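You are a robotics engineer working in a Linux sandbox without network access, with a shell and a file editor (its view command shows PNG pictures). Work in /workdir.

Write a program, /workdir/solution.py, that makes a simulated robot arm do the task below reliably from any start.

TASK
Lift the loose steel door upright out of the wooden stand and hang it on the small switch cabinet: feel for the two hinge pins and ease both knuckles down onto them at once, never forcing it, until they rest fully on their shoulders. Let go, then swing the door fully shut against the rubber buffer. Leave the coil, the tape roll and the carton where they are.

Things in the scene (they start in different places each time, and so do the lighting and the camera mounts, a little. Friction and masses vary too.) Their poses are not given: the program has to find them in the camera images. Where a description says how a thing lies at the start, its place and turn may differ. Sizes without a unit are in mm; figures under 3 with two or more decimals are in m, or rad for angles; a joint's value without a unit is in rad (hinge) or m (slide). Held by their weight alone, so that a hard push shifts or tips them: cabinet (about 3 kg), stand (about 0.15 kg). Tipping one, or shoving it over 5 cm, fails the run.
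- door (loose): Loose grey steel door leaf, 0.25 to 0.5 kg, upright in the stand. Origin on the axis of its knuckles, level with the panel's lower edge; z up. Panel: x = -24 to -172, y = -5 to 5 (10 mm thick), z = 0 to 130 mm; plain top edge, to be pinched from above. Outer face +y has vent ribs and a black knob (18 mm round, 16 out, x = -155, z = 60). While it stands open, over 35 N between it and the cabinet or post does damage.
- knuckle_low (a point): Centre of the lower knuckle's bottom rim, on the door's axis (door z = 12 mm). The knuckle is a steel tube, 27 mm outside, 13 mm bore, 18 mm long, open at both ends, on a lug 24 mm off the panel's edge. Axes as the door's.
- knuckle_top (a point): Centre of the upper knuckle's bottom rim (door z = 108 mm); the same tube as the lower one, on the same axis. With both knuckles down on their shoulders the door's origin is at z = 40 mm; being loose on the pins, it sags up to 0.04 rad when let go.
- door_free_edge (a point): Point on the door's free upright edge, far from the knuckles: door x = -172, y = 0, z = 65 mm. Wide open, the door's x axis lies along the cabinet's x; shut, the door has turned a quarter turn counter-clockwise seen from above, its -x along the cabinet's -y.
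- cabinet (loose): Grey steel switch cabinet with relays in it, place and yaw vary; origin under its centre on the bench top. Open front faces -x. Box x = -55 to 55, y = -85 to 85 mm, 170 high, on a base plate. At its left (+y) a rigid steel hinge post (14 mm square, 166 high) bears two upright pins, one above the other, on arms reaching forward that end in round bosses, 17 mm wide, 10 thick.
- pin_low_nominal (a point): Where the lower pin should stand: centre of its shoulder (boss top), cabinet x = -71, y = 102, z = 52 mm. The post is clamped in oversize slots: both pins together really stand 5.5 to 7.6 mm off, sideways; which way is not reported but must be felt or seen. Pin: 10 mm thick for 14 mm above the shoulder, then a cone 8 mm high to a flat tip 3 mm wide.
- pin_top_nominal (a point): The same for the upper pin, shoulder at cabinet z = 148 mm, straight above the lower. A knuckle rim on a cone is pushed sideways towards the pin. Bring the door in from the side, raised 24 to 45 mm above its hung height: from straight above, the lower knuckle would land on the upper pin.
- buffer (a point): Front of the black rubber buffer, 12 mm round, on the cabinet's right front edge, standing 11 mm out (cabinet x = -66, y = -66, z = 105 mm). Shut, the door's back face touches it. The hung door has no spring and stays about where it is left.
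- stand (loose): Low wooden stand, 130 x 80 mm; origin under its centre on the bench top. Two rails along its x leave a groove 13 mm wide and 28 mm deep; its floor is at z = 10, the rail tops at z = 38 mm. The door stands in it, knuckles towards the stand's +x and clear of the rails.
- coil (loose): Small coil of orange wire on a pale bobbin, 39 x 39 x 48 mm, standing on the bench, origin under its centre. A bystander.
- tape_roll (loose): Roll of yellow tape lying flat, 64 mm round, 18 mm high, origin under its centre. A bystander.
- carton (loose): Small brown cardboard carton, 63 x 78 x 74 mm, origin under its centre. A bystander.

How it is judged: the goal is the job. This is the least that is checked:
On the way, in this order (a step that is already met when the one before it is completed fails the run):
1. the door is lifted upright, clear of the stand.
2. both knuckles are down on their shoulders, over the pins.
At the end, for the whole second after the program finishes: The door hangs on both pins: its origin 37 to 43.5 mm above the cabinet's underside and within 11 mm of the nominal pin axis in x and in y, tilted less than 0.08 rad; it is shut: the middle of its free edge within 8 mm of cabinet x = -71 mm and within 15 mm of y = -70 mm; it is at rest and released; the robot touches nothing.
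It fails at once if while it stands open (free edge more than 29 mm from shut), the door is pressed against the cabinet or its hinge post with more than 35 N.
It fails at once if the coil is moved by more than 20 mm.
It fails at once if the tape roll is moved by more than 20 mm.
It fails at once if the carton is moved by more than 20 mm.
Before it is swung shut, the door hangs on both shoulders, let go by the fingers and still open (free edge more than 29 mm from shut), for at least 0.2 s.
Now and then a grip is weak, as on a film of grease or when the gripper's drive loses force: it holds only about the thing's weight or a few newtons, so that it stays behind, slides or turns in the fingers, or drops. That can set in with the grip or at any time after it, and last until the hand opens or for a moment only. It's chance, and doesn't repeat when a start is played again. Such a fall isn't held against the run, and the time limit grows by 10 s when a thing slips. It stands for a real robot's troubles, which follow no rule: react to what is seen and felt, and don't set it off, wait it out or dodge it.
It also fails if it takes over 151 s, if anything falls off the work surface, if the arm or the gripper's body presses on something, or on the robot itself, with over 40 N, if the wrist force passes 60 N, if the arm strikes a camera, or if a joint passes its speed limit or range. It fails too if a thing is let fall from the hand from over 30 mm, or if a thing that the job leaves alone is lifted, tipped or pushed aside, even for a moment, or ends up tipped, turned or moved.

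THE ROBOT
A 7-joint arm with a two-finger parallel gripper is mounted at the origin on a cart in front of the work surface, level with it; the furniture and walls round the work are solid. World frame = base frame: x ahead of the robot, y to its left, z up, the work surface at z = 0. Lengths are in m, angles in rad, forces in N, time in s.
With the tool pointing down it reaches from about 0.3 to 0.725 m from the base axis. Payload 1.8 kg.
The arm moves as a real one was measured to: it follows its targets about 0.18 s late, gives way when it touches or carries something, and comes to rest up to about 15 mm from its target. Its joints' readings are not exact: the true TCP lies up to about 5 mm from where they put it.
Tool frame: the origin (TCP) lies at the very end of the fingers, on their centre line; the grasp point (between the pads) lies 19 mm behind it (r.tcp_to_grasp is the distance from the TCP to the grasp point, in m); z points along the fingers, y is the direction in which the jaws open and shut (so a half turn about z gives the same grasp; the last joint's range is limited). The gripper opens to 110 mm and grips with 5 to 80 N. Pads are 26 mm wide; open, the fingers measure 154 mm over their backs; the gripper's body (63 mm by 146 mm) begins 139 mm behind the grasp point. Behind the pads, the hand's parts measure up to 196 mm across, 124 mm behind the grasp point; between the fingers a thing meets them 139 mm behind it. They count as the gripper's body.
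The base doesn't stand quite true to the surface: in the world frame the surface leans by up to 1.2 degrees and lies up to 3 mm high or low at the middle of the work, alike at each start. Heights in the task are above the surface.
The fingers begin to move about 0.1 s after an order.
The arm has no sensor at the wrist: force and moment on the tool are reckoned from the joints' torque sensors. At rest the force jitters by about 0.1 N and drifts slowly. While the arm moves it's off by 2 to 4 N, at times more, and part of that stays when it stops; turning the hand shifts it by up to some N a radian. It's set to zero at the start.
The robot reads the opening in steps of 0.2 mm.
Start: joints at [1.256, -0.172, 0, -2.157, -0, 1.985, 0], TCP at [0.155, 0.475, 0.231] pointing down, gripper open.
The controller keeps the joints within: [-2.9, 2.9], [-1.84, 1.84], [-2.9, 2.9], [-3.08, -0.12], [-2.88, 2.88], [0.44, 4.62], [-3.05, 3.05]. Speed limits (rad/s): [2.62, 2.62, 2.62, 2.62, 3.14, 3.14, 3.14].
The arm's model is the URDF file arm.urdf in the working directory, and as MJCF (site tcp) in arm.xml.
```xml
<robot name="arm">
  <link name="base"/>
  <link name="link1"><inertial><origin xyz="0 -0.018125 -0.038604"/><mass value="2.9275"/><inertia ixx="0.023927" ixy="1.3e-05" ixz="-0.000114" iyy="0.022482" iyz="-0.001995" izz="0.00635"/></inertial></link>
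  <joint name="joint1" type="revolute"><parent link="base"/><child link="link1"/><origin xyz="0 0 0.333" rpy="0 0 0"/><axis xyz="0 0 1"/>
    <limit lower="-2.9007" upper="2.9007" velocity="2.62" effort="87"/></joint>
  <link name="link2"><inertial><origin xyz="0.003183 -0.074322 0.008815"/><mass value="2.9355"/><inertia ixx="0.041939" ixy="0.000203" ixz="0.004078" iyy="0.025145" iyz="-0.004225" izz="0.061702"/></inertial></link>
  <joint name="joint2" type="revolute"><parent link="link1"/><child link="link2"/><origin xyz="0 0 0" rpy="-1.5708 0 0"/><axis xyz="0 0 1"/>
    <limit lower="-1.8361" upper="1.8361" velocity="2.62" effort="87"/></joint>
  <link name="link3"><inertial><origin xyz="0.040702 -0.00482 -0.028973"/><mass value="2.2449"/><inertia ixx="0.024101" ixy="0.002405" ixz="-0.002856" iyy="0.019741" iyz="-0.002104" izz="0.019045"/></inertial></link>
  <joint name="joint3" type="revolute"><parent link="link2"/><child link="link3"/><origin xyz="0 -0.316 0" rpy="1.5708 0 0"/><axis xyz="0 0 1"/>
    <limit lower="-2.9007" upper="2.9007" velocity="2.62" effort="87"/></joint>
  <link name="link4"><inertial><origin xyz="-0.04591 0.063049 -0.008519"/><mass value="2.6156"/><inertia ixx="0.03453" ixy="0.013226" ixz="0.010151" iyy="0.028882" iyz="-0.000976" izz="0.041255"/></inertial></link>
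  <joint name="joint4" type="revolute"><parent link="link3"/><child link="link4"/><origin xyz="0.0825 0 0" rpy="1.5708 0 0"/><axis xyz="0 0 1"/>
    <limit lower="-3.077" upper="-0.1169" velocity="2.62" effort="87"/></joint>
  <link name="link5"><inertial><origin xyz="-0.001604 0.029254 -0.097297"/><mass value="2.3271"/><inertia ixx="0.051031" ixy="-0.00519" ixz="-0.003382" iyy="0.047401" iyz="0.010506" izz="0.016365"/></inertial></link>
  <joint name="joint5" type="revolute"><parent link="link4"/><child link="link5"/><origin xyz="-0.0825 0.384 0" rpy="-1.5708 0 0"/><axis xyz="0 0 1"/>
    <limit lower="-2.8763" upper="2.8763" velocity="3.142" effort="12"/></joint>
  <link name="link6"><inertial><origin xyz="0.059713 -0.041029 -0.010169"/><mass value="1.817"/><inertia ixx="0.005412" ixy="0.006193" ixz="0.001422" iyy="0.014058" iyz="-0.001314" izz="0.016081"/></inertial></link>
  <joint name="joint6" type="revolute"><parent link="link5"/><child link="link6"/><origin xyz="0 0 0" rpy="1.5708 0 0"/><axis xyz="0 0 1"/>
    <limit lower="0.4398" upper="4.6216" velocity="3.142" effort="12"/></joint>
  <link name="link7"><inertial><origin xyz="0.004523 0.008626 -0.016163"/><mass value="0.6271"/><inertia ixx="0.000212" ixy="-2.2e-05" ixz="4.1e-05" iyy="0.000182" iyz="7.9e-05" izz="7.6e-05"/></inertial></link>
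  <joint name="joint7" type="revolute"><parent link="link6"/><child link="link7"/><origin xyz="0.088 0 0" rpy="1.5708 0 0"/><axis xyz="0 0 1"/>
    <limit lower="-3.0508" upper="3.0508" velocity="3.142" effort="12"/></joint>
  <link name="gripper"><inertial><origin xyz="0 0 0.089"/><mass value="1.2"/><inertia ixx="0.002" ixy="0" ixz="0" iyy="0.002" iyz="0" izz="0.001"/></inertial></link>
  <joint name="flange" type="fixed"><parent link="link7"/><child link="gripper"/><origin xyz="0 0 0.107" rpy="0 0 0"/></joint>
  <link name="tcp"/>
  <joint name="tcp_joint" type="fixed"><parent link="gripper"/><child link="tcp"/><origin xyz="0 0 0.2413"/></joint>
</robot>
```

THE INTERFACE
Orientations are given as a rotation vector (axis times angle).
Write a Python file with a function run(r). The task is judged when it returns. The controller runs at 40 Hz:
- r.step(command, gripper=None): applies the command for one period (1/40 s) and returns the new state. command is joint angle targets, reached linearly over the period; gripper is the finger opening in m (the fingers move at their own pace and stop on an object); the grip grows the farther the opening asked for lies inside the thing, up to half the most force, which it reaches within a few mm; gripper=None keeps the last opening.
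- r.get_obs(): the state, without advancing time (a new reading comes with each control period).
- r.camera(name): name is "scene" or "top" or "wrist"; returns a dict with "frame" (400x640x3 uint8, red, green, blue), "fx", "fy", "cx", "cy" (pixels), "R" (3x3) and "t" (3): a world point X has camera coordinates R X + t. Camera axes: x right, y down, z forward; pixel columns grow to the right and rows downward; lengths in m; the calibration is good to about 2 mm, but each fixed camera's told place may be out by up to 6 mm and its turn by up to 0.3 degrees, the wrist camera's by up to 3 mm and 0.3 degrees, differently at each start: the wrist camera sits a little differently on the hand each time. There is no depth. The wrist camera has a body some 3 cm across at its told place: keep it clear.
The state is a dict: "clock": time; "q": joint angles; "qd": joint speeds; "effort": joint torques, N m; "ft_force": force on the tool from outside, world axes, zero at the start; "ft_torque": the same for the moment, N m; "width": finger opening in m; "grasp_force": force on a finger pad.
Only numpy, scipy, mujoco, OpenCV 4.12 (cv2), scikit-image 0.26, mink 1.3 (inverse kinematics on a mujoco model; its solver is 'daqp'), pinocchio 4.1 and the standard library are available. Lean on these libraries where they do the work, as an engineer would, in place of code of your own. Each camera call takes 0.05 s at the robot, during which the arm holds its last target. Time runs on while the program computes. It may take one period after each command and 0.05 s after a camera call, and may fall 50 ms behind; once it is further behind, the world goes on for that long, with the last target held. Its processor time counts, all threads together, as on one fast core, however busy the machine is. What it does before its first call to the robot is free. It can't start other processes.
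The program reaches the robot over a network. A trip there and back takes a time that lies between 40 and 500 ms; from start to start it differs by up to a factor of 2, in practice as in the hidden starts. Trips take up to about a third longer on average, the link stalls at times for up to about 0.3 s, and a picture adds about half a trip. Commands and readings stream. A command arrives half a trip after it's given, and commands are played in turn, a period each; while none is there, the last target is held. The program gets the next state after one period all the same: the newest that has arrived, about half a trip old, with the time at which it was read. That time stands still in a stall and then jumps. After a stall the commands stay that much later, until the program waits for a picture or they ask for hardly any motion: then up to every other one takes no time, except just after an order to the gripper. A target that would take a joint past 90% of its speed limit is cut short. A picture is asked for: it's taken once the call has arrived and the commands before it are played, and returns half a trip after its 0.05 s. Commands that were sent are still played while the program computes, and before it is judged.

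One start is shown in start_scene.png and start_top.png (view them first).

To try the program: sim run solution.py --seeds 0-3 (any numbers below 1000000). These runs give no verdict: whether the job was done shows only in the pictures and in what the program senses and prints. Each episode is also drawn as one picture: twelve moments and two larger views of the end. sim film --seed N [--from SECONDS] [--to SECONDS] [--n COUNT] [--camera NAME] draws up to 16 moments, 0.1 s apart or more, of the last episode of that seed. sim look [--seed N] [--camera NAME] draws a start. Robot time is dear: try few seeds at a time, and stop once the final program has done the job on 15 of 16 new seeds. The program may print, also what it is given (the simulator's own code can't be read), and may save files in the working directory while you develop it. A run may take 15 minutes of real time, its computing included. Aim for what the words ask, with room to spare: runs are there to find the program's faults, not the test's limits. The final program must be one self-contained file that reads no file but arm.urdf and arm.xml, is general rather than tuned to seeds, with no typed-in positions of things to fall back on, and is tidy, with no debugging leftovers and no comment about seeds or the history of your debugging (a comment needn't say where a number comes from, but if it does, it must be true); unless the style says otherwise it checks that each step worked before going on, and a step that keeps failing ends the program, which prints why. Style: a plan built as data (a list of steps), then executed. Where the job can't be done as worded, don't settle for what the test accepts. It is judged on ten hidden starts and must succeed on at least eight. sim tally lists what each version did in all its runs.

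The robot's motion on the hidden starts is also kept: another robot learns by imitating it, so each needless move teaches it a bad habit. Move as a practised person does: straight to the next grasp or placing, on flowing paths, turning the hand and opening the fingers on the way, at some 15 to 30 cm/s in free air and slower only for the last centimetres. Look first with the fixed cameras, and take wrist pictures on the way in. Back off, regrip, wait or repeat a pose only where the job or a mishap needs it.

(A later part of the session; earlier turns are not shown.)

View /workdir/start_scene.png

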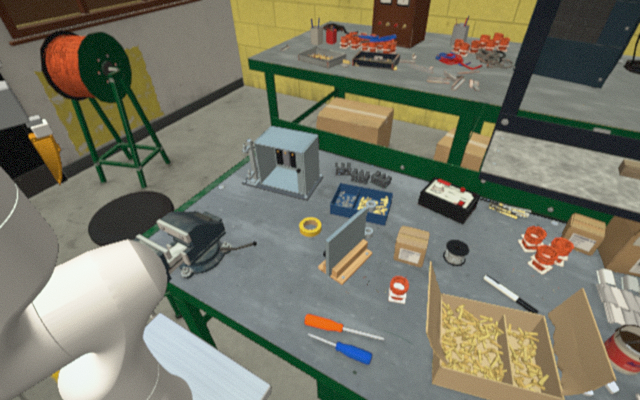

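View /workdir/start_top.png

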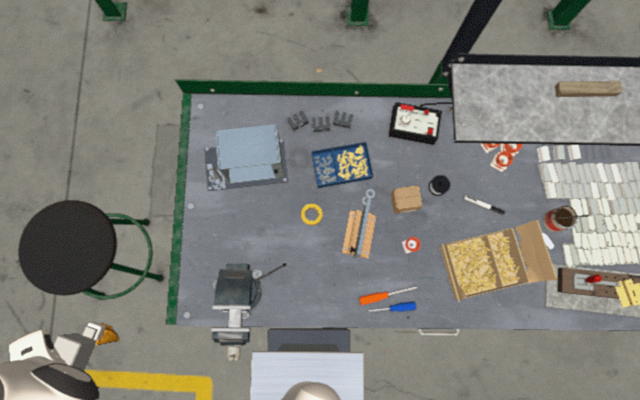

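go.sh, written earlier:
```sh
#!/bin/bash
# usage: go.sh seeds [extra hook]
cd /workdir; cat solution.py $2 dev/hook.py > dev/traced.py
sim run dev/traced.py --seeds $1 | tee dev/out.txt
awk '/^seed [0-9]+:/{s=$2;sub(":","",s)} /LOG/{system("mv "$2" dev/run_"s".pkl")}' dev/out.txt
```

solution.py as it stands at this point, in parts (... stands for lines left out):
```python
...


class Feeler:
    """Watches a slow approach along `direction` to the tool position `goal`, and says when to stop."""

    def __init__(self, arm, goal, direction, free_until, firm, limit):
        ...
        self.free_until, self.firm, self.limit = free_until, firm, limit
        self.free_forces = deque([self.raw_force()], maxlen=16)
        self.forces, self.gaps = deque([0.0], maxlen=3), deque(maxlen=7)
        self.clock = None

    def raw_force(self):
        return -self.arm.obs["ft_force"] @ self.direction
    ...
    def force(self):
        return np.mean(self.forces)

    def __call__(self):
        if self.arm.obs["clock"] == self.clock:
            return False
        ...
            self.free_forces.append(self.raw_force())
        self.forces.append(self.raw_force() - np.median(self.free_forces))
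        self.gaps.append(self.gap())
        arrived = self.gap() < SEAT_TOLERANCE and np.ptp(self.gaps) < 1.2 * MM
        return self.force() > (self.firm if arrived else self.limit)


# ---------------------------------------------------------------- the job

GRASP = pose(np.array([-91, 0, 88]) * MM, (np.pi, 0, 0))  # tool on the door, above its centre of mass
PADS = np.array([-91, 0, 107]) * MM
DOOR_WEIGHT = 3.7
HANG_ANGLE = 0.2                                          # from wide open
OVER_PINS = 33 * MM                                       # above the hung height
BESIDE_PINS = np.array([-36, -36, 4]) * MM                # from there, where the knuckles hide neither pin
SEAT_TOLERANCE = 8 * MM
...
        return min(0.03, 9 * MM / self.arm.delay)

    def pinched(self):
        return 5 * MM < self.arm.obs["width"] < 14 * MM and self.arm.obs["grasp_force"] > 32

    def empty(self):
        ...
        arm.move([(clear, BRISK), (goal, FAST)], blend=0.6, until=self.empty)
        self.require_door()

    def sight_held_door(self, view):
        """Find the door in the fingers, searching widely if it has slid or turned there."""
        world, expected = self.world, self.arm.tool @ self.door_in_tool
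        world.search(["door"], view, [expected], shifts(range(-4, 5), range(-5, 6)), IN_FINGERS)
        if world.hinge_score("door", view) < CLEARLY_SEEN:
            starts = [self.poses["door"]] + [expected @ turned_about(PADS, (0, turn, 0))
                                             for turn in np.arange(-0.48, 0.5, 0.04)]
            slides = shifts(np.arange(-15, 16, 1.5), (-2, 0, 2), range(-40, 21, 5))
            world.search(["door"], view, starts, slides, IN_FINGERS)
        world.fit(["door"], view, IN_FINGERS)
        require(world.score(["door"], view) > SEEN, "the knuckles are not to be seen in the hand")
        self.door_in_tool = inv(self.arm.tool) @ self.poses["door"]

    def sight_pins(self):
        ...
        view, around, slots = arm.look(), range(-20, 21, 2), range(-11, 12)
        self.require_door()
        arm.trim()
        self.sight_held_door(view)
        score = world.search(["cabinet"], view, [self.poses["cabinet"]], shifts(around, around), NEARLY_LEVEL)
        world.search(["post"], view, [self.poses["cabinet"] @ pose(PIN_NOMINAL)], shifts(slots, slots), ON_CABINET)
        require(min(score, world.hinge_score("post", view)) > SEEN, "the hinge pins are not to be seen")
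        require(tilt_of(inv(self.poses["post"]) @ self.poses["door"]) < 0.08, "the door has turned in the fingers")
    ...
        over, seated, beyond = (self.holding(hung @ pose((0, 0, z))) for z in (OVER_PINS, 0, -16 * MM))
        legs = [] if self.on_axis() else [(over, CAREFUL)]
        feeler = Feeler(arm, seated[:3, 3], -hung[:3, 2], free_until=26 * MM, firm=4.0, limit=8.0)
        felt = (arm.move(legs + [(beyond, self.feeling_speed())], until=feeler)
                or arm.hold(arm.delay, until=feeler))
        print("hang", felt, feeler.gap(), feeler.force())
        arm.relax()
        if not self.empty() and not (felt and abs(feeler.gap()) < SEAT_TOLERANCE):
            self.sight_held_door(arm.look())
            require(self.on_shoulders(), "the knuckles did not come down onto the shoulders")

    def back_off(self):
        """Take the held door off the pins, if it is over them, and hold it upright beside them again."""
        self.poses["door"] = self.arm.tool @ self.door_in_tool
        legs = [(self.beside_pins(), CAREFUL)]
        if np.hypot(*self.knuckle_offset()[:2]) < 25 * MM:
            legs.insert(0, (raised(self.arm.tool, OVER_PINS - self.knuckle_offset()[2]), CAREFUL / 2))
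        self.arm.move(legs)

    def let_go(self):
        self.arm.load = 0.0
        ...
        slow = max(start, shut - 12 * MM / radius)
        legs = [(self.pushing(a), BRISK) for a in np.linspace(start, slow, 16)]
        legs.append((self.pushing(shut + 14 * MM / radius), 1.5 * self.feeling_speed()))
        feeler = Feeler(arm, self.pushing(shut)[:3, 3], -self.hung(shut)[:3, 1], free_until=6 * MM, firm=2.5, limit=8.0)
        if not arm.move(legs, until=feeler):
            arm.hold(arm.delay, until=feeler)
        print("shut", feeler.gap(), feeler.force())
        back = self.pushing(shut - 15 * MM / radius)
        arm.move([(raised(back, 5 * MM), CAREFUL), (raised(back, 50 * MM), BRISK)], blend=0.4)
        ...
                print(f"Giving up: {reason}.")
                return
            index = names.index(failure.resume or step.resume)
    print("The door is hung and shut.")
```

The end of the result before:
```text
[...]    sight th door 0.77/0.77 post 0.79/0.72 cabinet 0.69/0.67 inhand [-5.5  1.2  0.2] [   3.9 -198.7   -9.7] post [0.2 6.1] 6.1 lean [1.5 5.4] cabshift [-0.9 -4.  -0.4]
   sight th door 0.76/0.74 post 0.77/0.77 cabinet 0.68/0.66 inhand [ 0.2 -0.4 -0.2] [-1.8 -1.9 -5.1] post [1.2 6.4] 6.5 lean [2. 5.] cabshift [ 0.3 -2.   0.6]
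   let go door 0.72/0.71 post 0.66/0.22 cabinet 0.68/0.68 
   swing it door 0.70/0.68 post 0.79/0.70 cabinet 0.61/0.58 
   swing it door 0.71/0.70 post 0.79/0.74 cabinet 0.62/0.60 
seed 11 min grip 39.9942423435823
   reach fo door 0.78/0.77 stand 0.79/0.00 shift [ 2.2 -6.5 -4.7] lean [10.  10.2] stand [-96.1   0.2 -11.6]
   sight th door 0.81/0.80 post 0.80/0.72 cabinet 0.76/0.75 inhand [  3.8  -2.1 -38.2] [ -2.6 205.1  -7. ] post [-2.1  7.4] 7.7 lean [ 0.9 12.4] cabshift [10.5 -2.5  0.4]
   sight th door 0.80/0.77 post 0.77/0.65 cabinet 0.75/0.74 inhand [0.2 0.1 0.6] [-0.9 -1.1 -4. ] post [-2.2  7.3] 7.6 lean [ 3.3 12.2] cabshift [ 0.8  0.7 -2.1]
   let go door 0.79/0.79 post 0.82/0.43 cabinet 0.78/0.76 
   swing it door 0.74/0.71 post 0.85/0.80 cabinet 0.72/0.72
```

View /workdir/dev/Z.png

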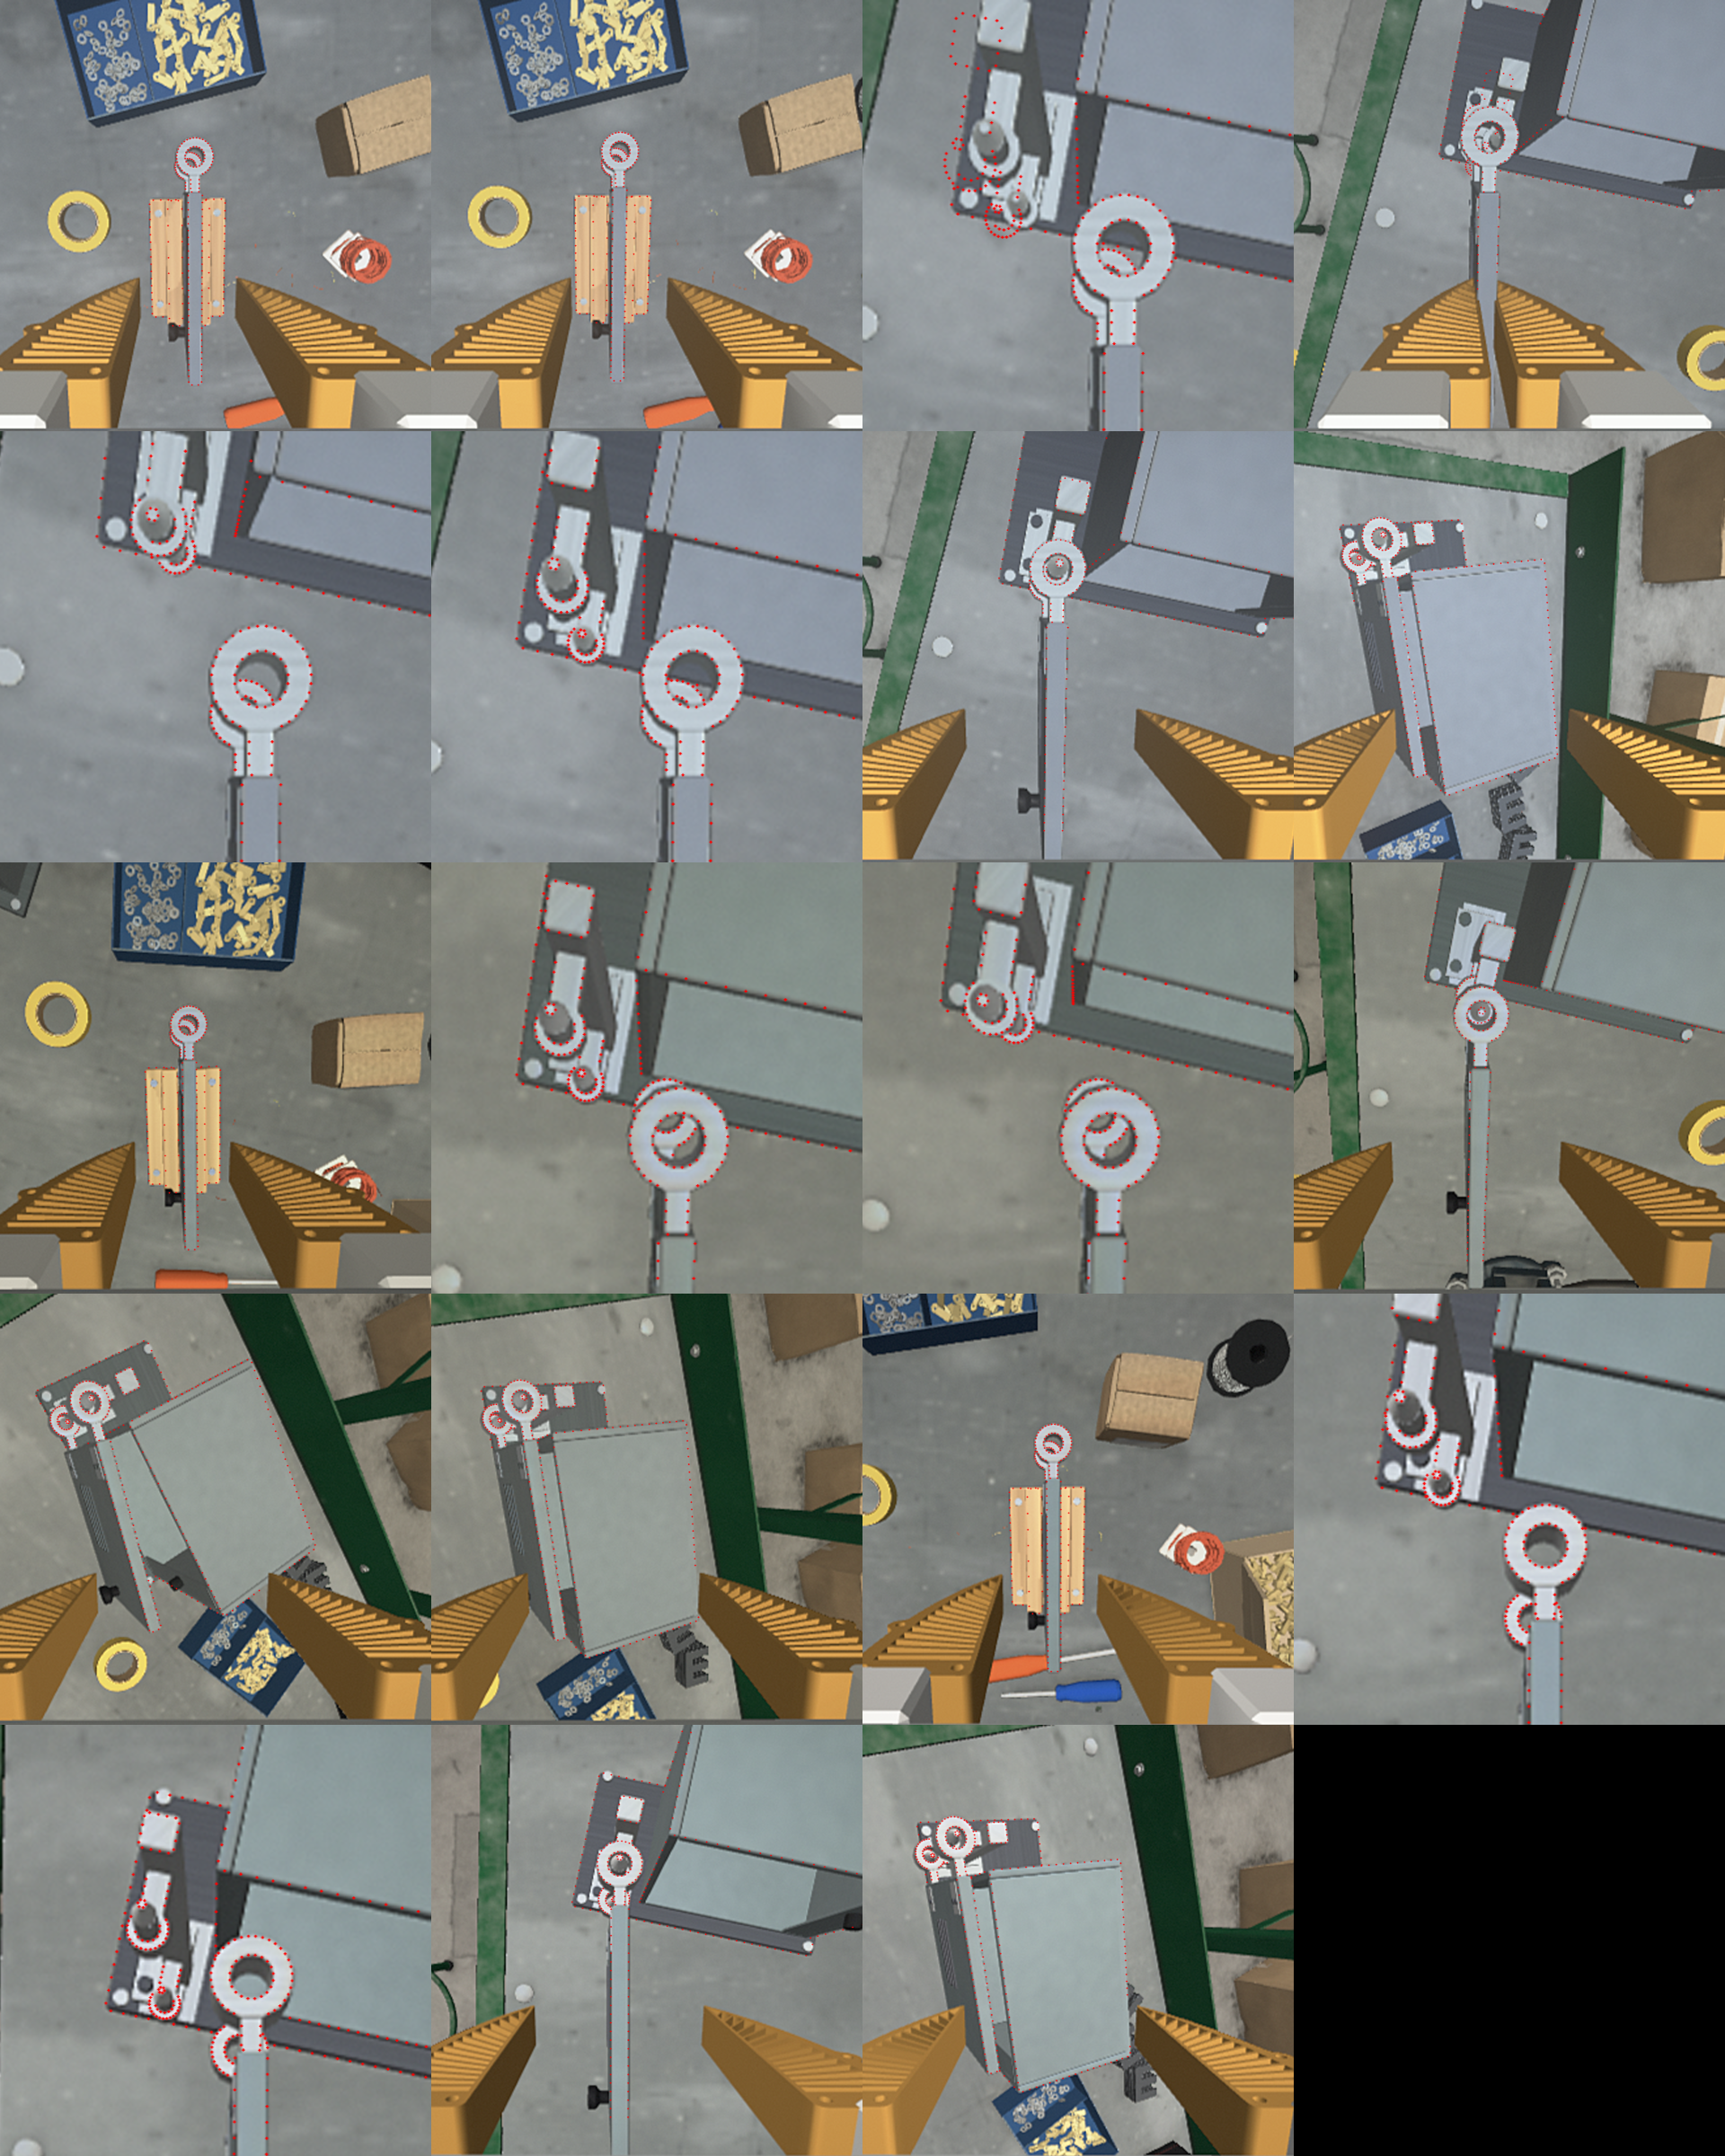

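```bash
cd /workdir; python3 - <<'E'
import re
s=open('solution.py').read()
def rep(a,b):
    global s
    assert s.count(a)==1,a
    s=s.replace(a,b)
s=re.sub(r'        print\("(hang|hung|shut)".*\n','',s)
a=s.index("    def sight_held_door");b=s.index('        world.fit(["door"], view, IN_FINGERS)')
s=s[:a]+'''    def sight_held_door(self, view):
        """Find the door in the fingers, searching widely if it may have slid or turned there."""
        world, expected = self.world, self.arm.tool @ self.door_in_tool
        score = world.search(["door"], view, [expected], shifts(range(-4, 5), range(-5, 6), (-8, 0, 8)), IN_FINGERS)
        if world.hinge_score("door", view) < CLEARLY_SEEN:
            nearby = self.poses["door"]
            starts = [expected @ turned_about(PADS, (0, turn, 0)) for turn in np.arange(-0.48, 0.5, 0.04)]
            slides = shifts(np.arange(-15, 16, 1.5), (-2, 0, 2), range(-40, 21, 5))
            if world.search(["door"], view, starts, slides, IN_FINGERS) < score + 0.03:
                self.poses["door"] = nearby
'''+s[b:]
rep('''        felt = (arm.move(legs + [(beyond, self.feeling_speed())], until=feeler)
                or arm.hold(arm.delay, until=feeler))
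        arm.relax()
        if not self.empty() and not (felt and abs(feeler.gap()) < SEAT_TOLERANCE):
            self.sight_held_door(arm.look())
            require(self.on_shoulders(), "the knuckles did not come down onto the shoulders")
''','''        felt = feeler.follow(legs + [(beyond, self.feeling_speed())])
        arm.relax()
        sure = felt and abs(feeler.gap()) < SEAT_TOLERANCE and not feeler.snagged and feeler.least_grip > FIRM_GRIP
        if not sure and not self.empty():
            self.sight_held_door(arm.look())
            require(self.on_shoulders(), "the knuckles did not come down onto the shoulders")
''')
rep('''        if not arm.move(legs, until=feeler):
            arm.hold(arm.delay, until=feeler)
''','''        feeler.follow(legs)
''')
rep('''        self.clock = None
''','''        self.clock, self.snagged, self.least_grip = None, False, np.inf
''')
rep("    def __call__(self):","    def touched(self):")
rep('''        arrived = self.gap()''','''        self.snagged |= self.force() > self.firm and self.gap() > SEAT_TOLERANCE
        self.least_grip = min(self.least_grip, self.arm.obs["grasp_force"])
        arrived = self.gap()''')
rep('''else self.limit)
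''','''else self.limit)

    def follow(self, legs):
        """Move along the legs until a touch is felt, and say whether one was."""
        return self.arm.move(legs, until=self.touched) or self.arm.hold(self.arm.delay, until=self.touched)
''')
rep('''    """Watches a slow approach along `direction` to the tool position `goal`, and says when to stop."""''',
'''    """Guards a slow approach along `direction` to the tool position `goal`.

    The force is zeroed while the goal is more than `free_until` away. A touch is the force `firm`
    with the tool stalled near the goal, or the force `limit` anywhere.
    """''')
# the in-hand pose is only taken from the unobstructed view beside the pins
rep('''in the hand")
        self.door_in_tool = inv(self.arm.tool) @ self.poses["door"]
''','''in the hand")
''')
rep('''        self.sight_held_door(view)
''','''        self.sight_held_door(view)
        self.door_in_tool = inv(arm.tool) @ self.poses["door"]
''')
rep('''        require(world.score(["door"], view) > SEEN, "the knuckles are not to be seen in the hand")
''','''        if world.score(["door"], view) < SEEN:
            self.poses["door"] = expected
            raise Failure("the knuckles are not to be seen in the hand")
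''')
rep('''        self.poses["door"] = self.arm.tool @ self.door_in_tool
        legs = [(self.beside_pins(), CAREFUL)]
        if np.hypot(*self.knuckle_offset()[:2]) < 25 * MM:
            legs.insert(0, (raised(self.arm.tool, OVER_PINS - self.knuckle_offset()[2]), CAREFUL / 2))
        self.arm.move(legs)
''','''        offset = self.knuckle_offset()
        if np.hypot(*offset[:2]) < 25 * MM:
            clear = raised(self.arm.tool, OVER_PINS - offset[2])
            aside = pose(self.hung(HANG_ANGLE)[:3, :3] @ BESIDE_PINS)
            self.arm.move([(clear, CAREFUL / 2), (aside @ clear, CAREFUL)])
        else:
            self.arm.move([(self.beside_pins(), CAREFUL)])
''')
rep('"grasp_force"] > 32','"grasp_force"] > FIRM_GRIP')
rep("DOOR_WEIGHT = 3.7\n","DOOR_WEIGHT = 3.7\nFIRM_GRIP = 32.0\n")
rep('''    print("The door is hung and shut.")''','''    print(f"The door is hung and shut: seen {job.knuckle_offset()[2] / MM:+.1f} mm from its seat"
          f" and {np.degrees(job.shut_angle() - job.door_angle()):+.1f} degrees from the buffer.")''')
rep('''        feeler = Feeler(arm, self.pushing(shut)[:3, 3], -self.hung(shut)[:3, 1], free_until=6 * MM, firm=2.5, limit=8.0)''','''        feeler = Feeler(arm, self.pushing(shut)[:3, 3], -self.hung(shut)[:3, 1],
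                        free_until=6 * MM, firm=2.5, limit=8.0)''')
open('solution.py','w').write(s)
E
sed -n '/^class Arm/,$p' solution.py
cat > dev/f4.py <<'E'

_c={'b':0}
_sp=Job.sight_pins
def _bad(j):
    _sp(j);_c['b']+=1
    if _c['b']==1:j.poses['post']=j.poses['post']@pose((-.007,-.006,0))
    else:j.poses['post']=j.poses['post']@pose((.002,-.0025,0))
PLAN[4]=PLAN[4]._replace(action=_bad)
E
dev/go.sh 12 dev/f4.py
```

```text
class Arm:
    """Streams smooth tool paths, with the targets led so as to cancel the soft arm's lag, friction and sag."""
    # A model of the servo, matched to logged motions: springs and dampers at the joints and the flange.
    JOINT_STIFFNESS = np.diag([40, 30, 50, 25, 35, 25, 10])
    FLANGE_STIFFNESS = np.diag([400, 400, 400, 15, 15, 15])
    JOINT_DAMPING = np.diag([6, 6.3, 6, 6, 3.6, 2.6, 1.5])
    FLANGE_DAMPING = np.diag([37, 37, 37, 2, 2, 2])
    FRICTION = np.array([0.85, 1.15, 0.72, 1.25, 0.98, 0.43, 0.52])
    TORQUE_BIAS = np.array([0.25, -0.32, 0.25, -0.32, 0.1, -0.08, -0.14])
    TURN_SPEED = 1.3

    def __init__(self, robot):
        self.model = mujoco.MjModel.from_xml_path("arm.xml")
        self.wanted, self.measured = mink.Configuration(self.model), mink.Configuration(self.model)
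        self.reach = mink.FrameTask("tcp", "site", position_cost=1.0, orientation_cost=0.5)
        self.elbow = mink.PostureTask(self.model, [0, 0, 0.05, 0, 0, 0, 0])
        self.limits = [mink.ConfigurationLimit(self.model, min_distance_from_limits=0.1)]
        self.robot = robot
        self.read(robot.get_obs())
        self.wanted.update(self.obs["q"])
        self.elbow.set_target(self.obs["q"])
        self.bias = self.TORQUE_BIAS.copy()
        self.sliding = np.zeros(7)
        self.steady = np.zeros(7)
        self.speed = np.zeros(7)
        self.load = 0.0
        self.delay = 0.5

    @staticmethod
    def tool_of(configuration):
        return configuration.get_transform_frame_to_world("tcp", "site").as_matrix()

    def read(self, obs):
        self.obs = obs
        self.measured.update(obs["q"])
        self.tool = self.tool_of(self.measured)

    def jacobian(self, configuration, name, kind):
        R = configuration.get_transform_frame_to_world(name, kind).rotation().as_matrix()
        return np.kron(np.eye(2), R) @ configuration.get_frame_jacobian(name, kind)

    def servo(self):
        """The servo's stiffness and damping matrices at the wanted joint angles."""
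        J = self.jacobian(self.wanted, "gripper", "body")
        return (self.JOINT_STIFFNESS + J.T @ self.FLANGE_STIFFNESS @ J,
                self.JOINT_DAMPING + J.T @ self.FLANGE_DAMPING @ J)

    def step(self, tool=None, width=None):
        before = self.wanted.q
        if tool is not None:
            self.reach.set_target(mink.SE3.from_matrix(tool))
            change = mink.solve_ik(self.wanted, [self.reach, self.elbow], DT, "daqp", 1e-5, limits=self.limits)
            self.wanted.integrate_inplace(change / max(1, np.abs(change).max() / 1.6), DT)
        moved = self.wanted.q - before
        acceleration, self.speed = (moved / DT - self.speed) / DT, moved / DT
        self.sliding += (np.sign(moved) - self.sliding) * np.minimum(np.abs(moved) / 3e-4, 1)
        stiffness, damping = self.servo()
        lift = self.jacobian(self.wanted, "tcp", "site")[2] * self.load
        steady = np.linalg.solve(stiffness, self.FRICTION * self.sliding + self.bias + lift)
        self.steady += 0.35 * (steady - self.steady)
        inertia = np.zeros(7)
        mujoco.mj_forward(self.model, self.wanted.data)
        mujoco.mj_mulM(self.model, self.wanted.data, inertia, acceleration)
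        command = self.wanted.q + self.steady + np.linalg.solve(stiffness, damping @ self.speed + inertia)
        self.read(self.robot.step(command, width))

    def hold(self, seconds, width=None, until=None):
        for _ in range(round(seconds / DT)):
            self.step(width=width)
            width = None
            if until and until():
                return True
        return False

    def move(self, legs, width=None, blend=0.5, until=None):
        """Flow through legs of (tool pose, speed), rounding the corners. True if `until` cut it short."""
        start = self.tool_of(self.wanted)
        points = np.array([np.r_[T[:3, 3], turn_of(T @ inv(start))] for T in [start] + [T for T, _ in legs]])
        spans = np.diff(points, axis=0)
        times = np.maximum(np.linalg.norm(spans[:, :3], axis=1) / [speed for _, speed in legs],
                           np.linalg.norm(spans[:, 3:], axis=1) / self.TURN_SPEED)
        times = np.r_[0, np.cumsum(times + 1e-6)]
        window = np.hanning(round(blend / DT) + 2)[1:-1]
        clock = np.arange(-blend + 2 * DT, times[-1] + blend, DT)
        path = np.array([np.convolve(np.interp(clock, times, column), window / window.sum(), "valid")
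                         for column in points.T]).T
        at, pace, cut = 0.0, 1.0, False
        while at < len(path) and pace > 0:
            point = [np.interp(at, np.arange(len(path)), column) for column in path.T]
            self.step(pose(point[:3], point[3:]) @ pose(turn=turn_of(start)), width)
            width = None
            if not cut and until and until():
                cut, brake = True, 1 / (2 + 20 * np.abs(self.speed).max())
            pace -= brake if cut else 0
            at += pace
        return cut

    def relax(self):
        """Stop leaning on whatever is touched: the place where the arm is becomes the wanted one."""
        self.steady += self.wanted.q - self.obs["q"]
        self.wanted.update(self.obs["q"])
        self.elbow.set_target(self.obs["q"])
        self.sliding[:] = 0

    def at_rest(self):
        return np.abs(self.obs["qd"]).max() < 0.02

    def look(self, camera="wrist"):
        shot = self.robot.camera(camera)
        self.read(self.robot.get_obs())
        if not self.at_rest():
            self.hold(1.0, until=self.at_rest)
        return View(shot, hand_hulls(self.tool, self.obs["width"]) if camera == "wrist" else ())

    def trim(self):
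        """At rest in free air, learn the torque that the servo model still lacks."""
        self.bias += 0.8 * np.clip(self.servo()[0] @ (self.wanted.q - self.obs["q"]), -1.2, 1.2)


class Feeler:
    """Guards a slow approach along `direction` to the tool position `goal`.

    The force is zeroed while the goal is more than `free_until` away. A touch is the force `firm`
    with the tool stalled near the goal, or the force `limit` anywhere.
    """

    def __init__(self, arm, goal, direction, free_until, firm, limit):
        self.arm, self.goal, self.direction = arm, goal, direction
        self.free_until, self.firm, self.limit = free_until, firm, limit
        self.free_forces = deque([self.raw_force()], maxlen=16)
        self.forces, self.gaps = deque([0.0], maxlen=3), deque(maxlen=7)
        self.clock, self.snagged, self.least_grip = None, False, np.inf

    def raw_force(self):
        return -self.arm.obs["ft_force"] @ self.direction

    def gap(self):
        return (self.goal - self.arm.tool[:3, 3]) @ self.direction

    def force(self):
        return np.mean(self.forces)

    def touched(self):
        if self.arm.obs["clock"] == self.clock:
            return False
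        self.clock = self.arm.obs["clock"]
        if self.gap() > self.free_until:
            self.free_forces.append(self.raw_force())
        self.forces.append(self.raw_force() - np.median(self.free_forces))
        self.gaps.append(self.gap())
        self.snagged |= self.force() > self.firm and self.gap() > SEAT_TOLERANCE
        self.least_grip = min(self.least_grip, self.arm.obs["grasp_force"])
        arrived = self.gap() < SEAT_TOLERANCE and np.ptp(self.gaps) < 1.2 * MM
        return self.force() > (self.firm if arrived else self.limit)

    def follow(self, legs):
        """Move along the legs until a touch is felt, and say whether one was."""
        return self.arm.move(legs, until=self.touched) or self.arm.hold(self.arm.delay, until=self.touched)


# ---------------------------------------------------------------- the job

GRASP = pose(np.array([-91, 0, 88]) * MM, (np.pi, 0, 0))  # tool on the door, above its centre of mass
PADS = np.array([-91, 0, 107]) * MM
DOOR_WEIGHT = 3.7
FIRM_GRIP = 32.0
HANG_ANGLE = 0.2                                          # from wide open
OVER_PINS = 33 * MM                                       # above the hung height
BESIDE_PINS = np.array([-36, -36, 4]) * MM                # from there, where the knuckles hide neither pin
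SEAT_TOLERANCE = 8 * MM
PUSH_POINT = np.array([-120, 5, 106]) * MM                # where a fingertip pushes the outer face
PUSH_LEAN = 0.42                                          # keeps the other finger above door and cabinet
PINCH_OPENING, FULL_OPENING = 60 * MM, 108 * MM
FAST, BRISK, CAREFUL = 0.30, 0.18, 0.08
SEEN = 0.5                                                # least edge support of a thing that is really there
CLEARLY_SEEN = 0.66

ON_BENCH = (0.02, 0.02, 0.0003, 0.002, 0.002, 0.1)        # pose spreads for World.fit
NEARLY_LEVEL = (0.01, 0.01, 0.004, 0.01, 0.01, 0.05)
IN_FINGERS = (0.01, 0.003, 0.005, 0.01, 0.05, 0.01)
ON_CABINET = (0.005, 0.005, 0.001, 0.03, 0.03, 0.005)
LOOSE = (0.01, 0.01, 0.005, 0.03, 0.03, 0.05)


class Failure(Exception):
    """A step did not work; `resume` names the step to go on from, if not the plan's usual one."""

    def __init__(self, why, resume=None):
        super().__init__(why)
        self.resume = resume


def require(condition, why, resume=None):
    if not condition:
        raise Failure(why, resume)


class Job:
    """The plan's actions. Each ends by checking its own result."""

    def __init__(self, robot):
        self.world = World()
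        self.poses = self.world.poses
        self.arm = Arm(robot)
        self.door_in_tool = inv(GRASP)

    def hung(self, angle):
        return self.poses["post"] @ pose((0, 0, HUNG_HEIGHT), (0, 0, angle))

    def holding(self, door):
        """The tool pose that holds the door at the given pose."""
        return door @ inv(self.door_in_tool)

    def beside_pins(self):
        return self.holding(raised(self.hung(HANG_ANGLE), OVER_PINS) @ pose(BESIDE_PINS))

    def pushing(self, angle):
        """The tool pose at which the outer fingertip touches the hung door at the given angle."""
        fingertip = self.hung(angle) @ pose(PUSH_POINT, (np.pi - PUSH_LEAN, 0, 0))
        return fingertip @ pose((0, FULL_OPENING / 2, 0))

    def door_angle(self):
        return yaw_of(inv(self.poses["post"]) @ self.poses["door"])

    def knuckle_offset(self):
        """Where the upper knuckle was last seen, from its seat."""
        return apply(inv(self.hung(0)) @ self.poses["door"], UPPER_RING) - UPPER_RING

    def on_axis(self):
        return np.hypot(*self.knuckle_offset()[:2]) < 5 * MM

    def on_shoulders(self):
        return self.on_axis() and abs(self.knuckle_offset()[2]) < SEAT_TOLERANCE

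    def shut_angle(self):
        x, y, _ = apply(inv(self.poses["post"]) @ self.poses["cabinet"], BUFFER)
        return np.arctan2(-y, -x) - np.arcsin(HALF_PANEL / np.hypot(x, y))

    def feeling_speed(self):
        """Slow enough that the soft arm builds up little force before a touch is reported."""
        return min(0.03, 9 * MM / self.arm.delay)

    def pinched(self):
        return 5 * MM < self.arm.obs["width"] < 14 * MM and self.arm.obs["grasp_force"] > FIRM_GRIP

    def empty(self):
        return self.arm.obs["width"] < 5 * MM

    def require_door(self):
        require(not self.empty(), "the door slipped out of the fingers", "reach for the door")

    def survey(self):
        arm, world = self.arm, self.world
        top = arm.look("top")
        asked = arm.obs["clock"]
        scene = arm.look("scene")
        arm.delay = np.clip((arm.obs["clock"] - asked - 0.05) / 1.5 + 0.05, 0.1, 0.7)
        maps, around = top.edge_maps(), range(-20, 21, 4)
        self.poses["door"] = self.poses["stand"] @ pose(-STAND_IN_DOOR)
        for names in (["cabinet"], ["stand", "door"]):
            found = []
            for start in world.candidates(names, top, maps):
                top_score = world.search(names, top, [start], shifts([0], [0]), ON_BENCH)
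                first = self.poses[names[0]]
                scene_score = world.search(names, scene, [first], shifts(around, around), ON_BENCH)
                between = inv(first) @ self.poses[names[0]]
                found.append(((top_score + scene_score) / 2, first @ pose(between[:3, 3] / 2, turn_of(between) / 2)))
                if found[-1][0] > SEEN + 0.06:
                    break
            score, T = max(found, key=lambda result: result[0])
            require(score > SEEN, f"the fixed cameras do not show the {names[-1]}")
            world.move(names, levelled(T))
        self.poses["post"] = self.poses["cabinet"] @ pose(PIN_NOMINAL)

    def reach_for_door(self):
        arm, world = self.arm, self.world
        self.poses["door"] = self.poses["stand"] @ pose(-STAND_IN_DOOR)
        arm.load = 0.0
        arm.move([(raised(levelled(self.poses["door"]) @ GRASP, 80 * MM), FAST)], PINCH_OPENING, blend=0.7)
        view, around = arm.look(), range(-20, 21, 2)
        arm.trim()
        world.search(["stand", "door"], view, [self.poses["stand"]], shifts(around, around), NEARLY_LEVEL)
        world.search(["door"], view, [self.poses["door"]], shifts(range(-15, 16), range(-6, 7)), NEARLY_LEVEL)
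        require(world.score(["door"], view) > SEEN, "the door is not standing in its stand")

    def pinch_door(self):
        arm, grasp = self.arm, self.poses["door"] @ GRASP
        arm.move([(raised(grasp, 40 * MM), BRISK), (grasp, BRISK)], 36 * MM, blend=0.4)
        self.close_fingers()

    def close_fingers(self):
        arm = self.arm
        require(arm.hold(arm.delay + 0.8, 0.0, self.pinched), "the fingers got no firm hold of the door")
        seen = inv(arm.tool) @ self.poses["door"] @ GRASP
        self.door_in_tool = pose(seen[:3, 3] * (1, 0, 1), turn_of(seen) * (0, 1, 0)) @ inv(GRASP)

    def carry_door(self):
        arm, goal = self.arm, self.beside_pins()
        clear = raised(arm.tool, 95 * MM)
        arm.load = DOOR_WEIGHT
        arm.move([(clear, BRISK), (goal, FAST)], blend=0.6, until=self.empty)
        self.require_door()

    def sight_held_door(self, view):
        """Find the door in the fingers, searching widely if it may have slid or turned there."""
        world, expected = self.world, self.arm.tool @ self.door_in_tool
        score = world.search(["door"], view, [expected], shifts(range(-4, 5), range(-5, 6), (-8, 0, 8)), IN_FINGERS)
        if world.hinge_score("door", view) < CLEARLY_SEEN:
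            nearby = self.poses["door"]
            starts = [expected @ turned_about(PADS, (0, turn, 0)) for turn in np.arange(-0.48, 0.5, 0.04)]
            slides = shifts(np.arange(-15, 16, 1.5), (-2, 0, 2), range(-40, 21, 5))
            if world.search(["door"], view, starts, slides, IN_FINGERS) < score + 0.03:
                self.poses["door"] = nearby
        world.fit(["door"], view, IN_FINGERS)
        if world.score(["door"], view) < SEEN:
            self.poses["door"] = expected
            raise Failure("the knuckles are not to be seen in the hand")

    def sight_pins(self):
        arm, world = self.arm, self.world
        view, around, slots = arm.look(), range(-20, 21, 2), range(-11, 12)
        self.require_door()
        arm.trim()
        self.sight_held_door(view)
        self.door_in_tool = inv(arm.tool) @ self.poses["door"]
        score = world.search(["cabinet"], view, [self.poses["cabinet"]], shifts(around, around), NEARLY_LEVEL)
        world.search(["post"], view, [self.poses["cabinet"] @ pose(PIN_NOMINAL)], shifts(slots, slots), ON_CABINET)
        require(min(score, world.hinge_score("post", view)) > SEEN, "the hinge pins are not to be seen")
        require(tilt_of(inv(self.poses["post"]) @ self.poses["door"]) < 0.08, "the door has turned in the fingers")

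    def hang_door(self):
        arm, hung = self.arm, self.hung(HANG_ANGLE)
        over, seated, beyond = (self.holding(hung @ pose((0, 0, z))) for z in (OVER_PINS, 0, -16 * MM))
        legs = [] if self.on_axis() else [(over, CAREFUL)]
        feeler = Feeler(arm, seated[:3, 3], -hung[:3, 2], free_until=26 * MM, firm=4.0, limit=8.0)
        felt = feeler.follow(legs + [(beyond, self.feeling_speed())])
        arm.relax()
        sure = felt and abs(feeler.gap()) < SEAT_TOLERANCE and not feeler.snagged and feeler.least_grip > FIRM_GRIP
        if not sure and not self.empty():
            self.sight_held_door(arm.look())
            require(self.on_shoulders(), "the knuckles did not come down onto the shoulders")

    def back_off(self):
        """Take the held door off the pins, if it is over them, and hold it upright beside them again."""
        offset = self.knuckle_offset()
        if np.hypot(*offset[:2]) < 25 * MM:
            clear = raised(self.arm.tool, OVER_PINS - offset[2])
            aside = pose(self.hung(HANG_ANGLE)[:3, :3] @ BESIDE_PINS)
            self.arm.move([(clear, CAREFUL / 2), (aside @ clear, CAREFUL)])
        else:
            self.arm.move([(self.beside_pins(), CAREFUL)])

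    def let_go(self):
        self.arm.load = 0.0
        self.arm.hold(0.45, FULL_OPENING)
        self.sight_hung_door(HANG_ANGLE)

    def take_hold_again(self):
        """Pinch a door that was left high on its pins."""
        require(self.on_axis(), "the door is off its pins")
        self.arm.move([(self.poses["door"] @ GRASP, CAREFUL)], PINCH_OPENING)
        self.close_fingers()
        self.arm.load = DOOR_WEIGHT

    def sight_hung_door(self, angle):
        world, view, near = self.world, self.arm.look(), range(-8, 9, 2)
        self.poses["door"] = self.hung(angle)
        world.search(["cabinet", "post"], view, [self.poses["cabinet"]], shifts(near, near), NEARLY_LEVEL)
        swings = np.array([pose(turn=(0, 0, a)) @ turned_about(UPPER_RING / 2, (0, -0.03, 0))
                           for a in np.arange(-0.6, 0.6, 0.01)])
        score = world.search(["door"], view, [self.hung(angle)], swings, LOOSE)
        if score < SEEN:
            self.poses["door"] = NOWHERE
        require(self.on_shoulders(), "the door is not hanging on its shoulders")

    def swing_shut(self):
        arm, radius = self.arm, -PUSH_POINT[0]
        start, shut = self.door_angle() - 8 * MM / radius, self.shut_angle()
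        slow = max(start, shut - 12 * MM / radius)
        legs = [(self.pushing(a), BRISK) for a in np.linspace(start, slow, 16)]
        legs.append((self.pushing(shut + 14 * MM / radius), 1.5 * self.feeling_speed()))
        feeler = Feeler(arm, self.pushing(shut)[:3, 3], -self.hung(shut)[:3, 1],
                        free_until=6 * MM, firm=2.5, limit=8.0)
        feeler.follow(legs)
        back = self.pushing(shut - 15 * MM / radius)
        arm.move([(raised(back, 5 * MM), CAREFUL), (raised(back, 50 * MM), BRISK)], blend=0.4)
        self.sight_hung_door(shut)
        require(self.shut_angle() - self.door_angle() < 0.015, "the door stands ajar")

    def get_behind_door(self):
        """Bring the raised fingertip to the outer side of a door that stands ajar."""
        require(self.on_shoulders(), "the door is off its shoulders")
        self.arm.move([(raised(self.pushing(self.door_angle() - 0.12), 45 * MM), BRISK)])


class Step(NamedTuple):
    name: str
    action: Callable
    resume: str              # the step to go on from if this one fails,
    remedy: Callable = None  # and what to do before that


PLAN = [
    Step("survey the bench", Job.survey, "survey the bench"),
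    Step("reach for the door", Job.reach_for_door, "reach for the door"),
    Step("pinch the door", Job.pinch_door, "reach for the door"),
    Step("carry it to the cabinet", Job.carry_door, "reach for the door"),
    Step("sight the pins", Job.sight_pins, "sight the pins", Job.back_off),
    Step("ease it onto the pins", Job.hang_door, "sight the pins", Job.back_off),
    Step("let go", Job.let_go, "ease it onto the pins", Job.take_hold_again),
    Step("swing it shut", Job.swing_shut, "swing it shut", Job.get_behind_door),
]
TRIES = 4


def run(r):
    job, names = Job(r), [step.name for step in PLAN]
    failures, index = dict.fromkeys(names, 0), 0
    while index < len(PLAN):
        step = PLAN[index]
        try:
            step.action(job)
            index += 1
        except Failure as failure:
            print(f"'{step.name}' failed: {failure}.")
            failures[step.name] += 1
            try:
                require(failures[step.name] < TRIES, f"it failed {TRIES} times")
                if step.remedy and not failure.resume:
                    step.remedy(job)
            except Failure as reason:
                print(f"Giving up: {reason}.")
                return
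            index = names.index(failure.resume or step.resume)
    print(f"The door is hung and shut: seen {job.knuckle_offset()[2] / MM:+.1f} mm from its seat"
          f" and {np.degrees(job.shut_angle() - job.door_angle()):+.1f} degrees from the buffer.")
seed 12: ran (33.07 s, 0.6 s of it while the program computed)
  peaks (forces smoothed over 0.04 s; joint_speed as a share of its limit): {'wrist_N': 9.44, 'joint_speed': 0.51}
  printed:
    [ 1.25] survey the bench         err [0. 0. 0.] [ 0. -0. -0.] delay 0.51
    [ 5.48] reach for the door       err [ 1.   0.7 -0.3] [-0. -0. -0.] delay 0.51
    [ 7.01] pinch the door           err [-0.3  0.7 -1.4] [ 1. -0. -0.] delay 0.51
    [ 8.41] carry it to the cabinet  err [ -5.2 -91.   12.7] [ -4. -10.  33.] delay 0.51
    'carry it to the cabinet' failed: the door slipped out of the fingers.
    [10.22] reach for the door       err [0.  0.5 0.2] [ 1. -0.  1.] delay 0.51
    [11.72] pinch the door           err [-0.   0.9 -1.5] [1. 0. 0.] delay 0.51
    [14.43] carry it to the cabinet  err [ -5.5 -66.2   1.8] [-1.  2. 20.] delay 0.51
    [15.17] sight the pins           err [-0.3 -0.  -2. ] [-2.  3. -1.] delay 0.51
    [19.51] ease it onto the pins    err [ 0.3  0.3 -2.1] [ 2. -3.  0.] delay 0.51
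    'ease it onto the pins' failed: the knuckles did not come down onto the shoulders.
    [22.01] sight the pins           err [-0.7 -2.3  0.2] [-1.  0. -1.] delay 0.51
    [25.76] ease it onto the pins    err [0. 0. 0.] [ 0.  0. -0.] delay 0.51
    [26.95] let go                   err [-0.9  0.3 -1.1] [ 0.  1. -0.] delay 0.51
    [31.54] swing it shut            err [-0.9  0.9  2.7] [ 3.  0. -3.] delay 0.51
    The door is hung and shut: seen -0.8 mm from its seat and -0.3 degrees from the buffer.
    LOG dev/log_-0.03242.pkl
seed 12 drawn, picture: /workdir/pics/film_19_12.png
1 run
```

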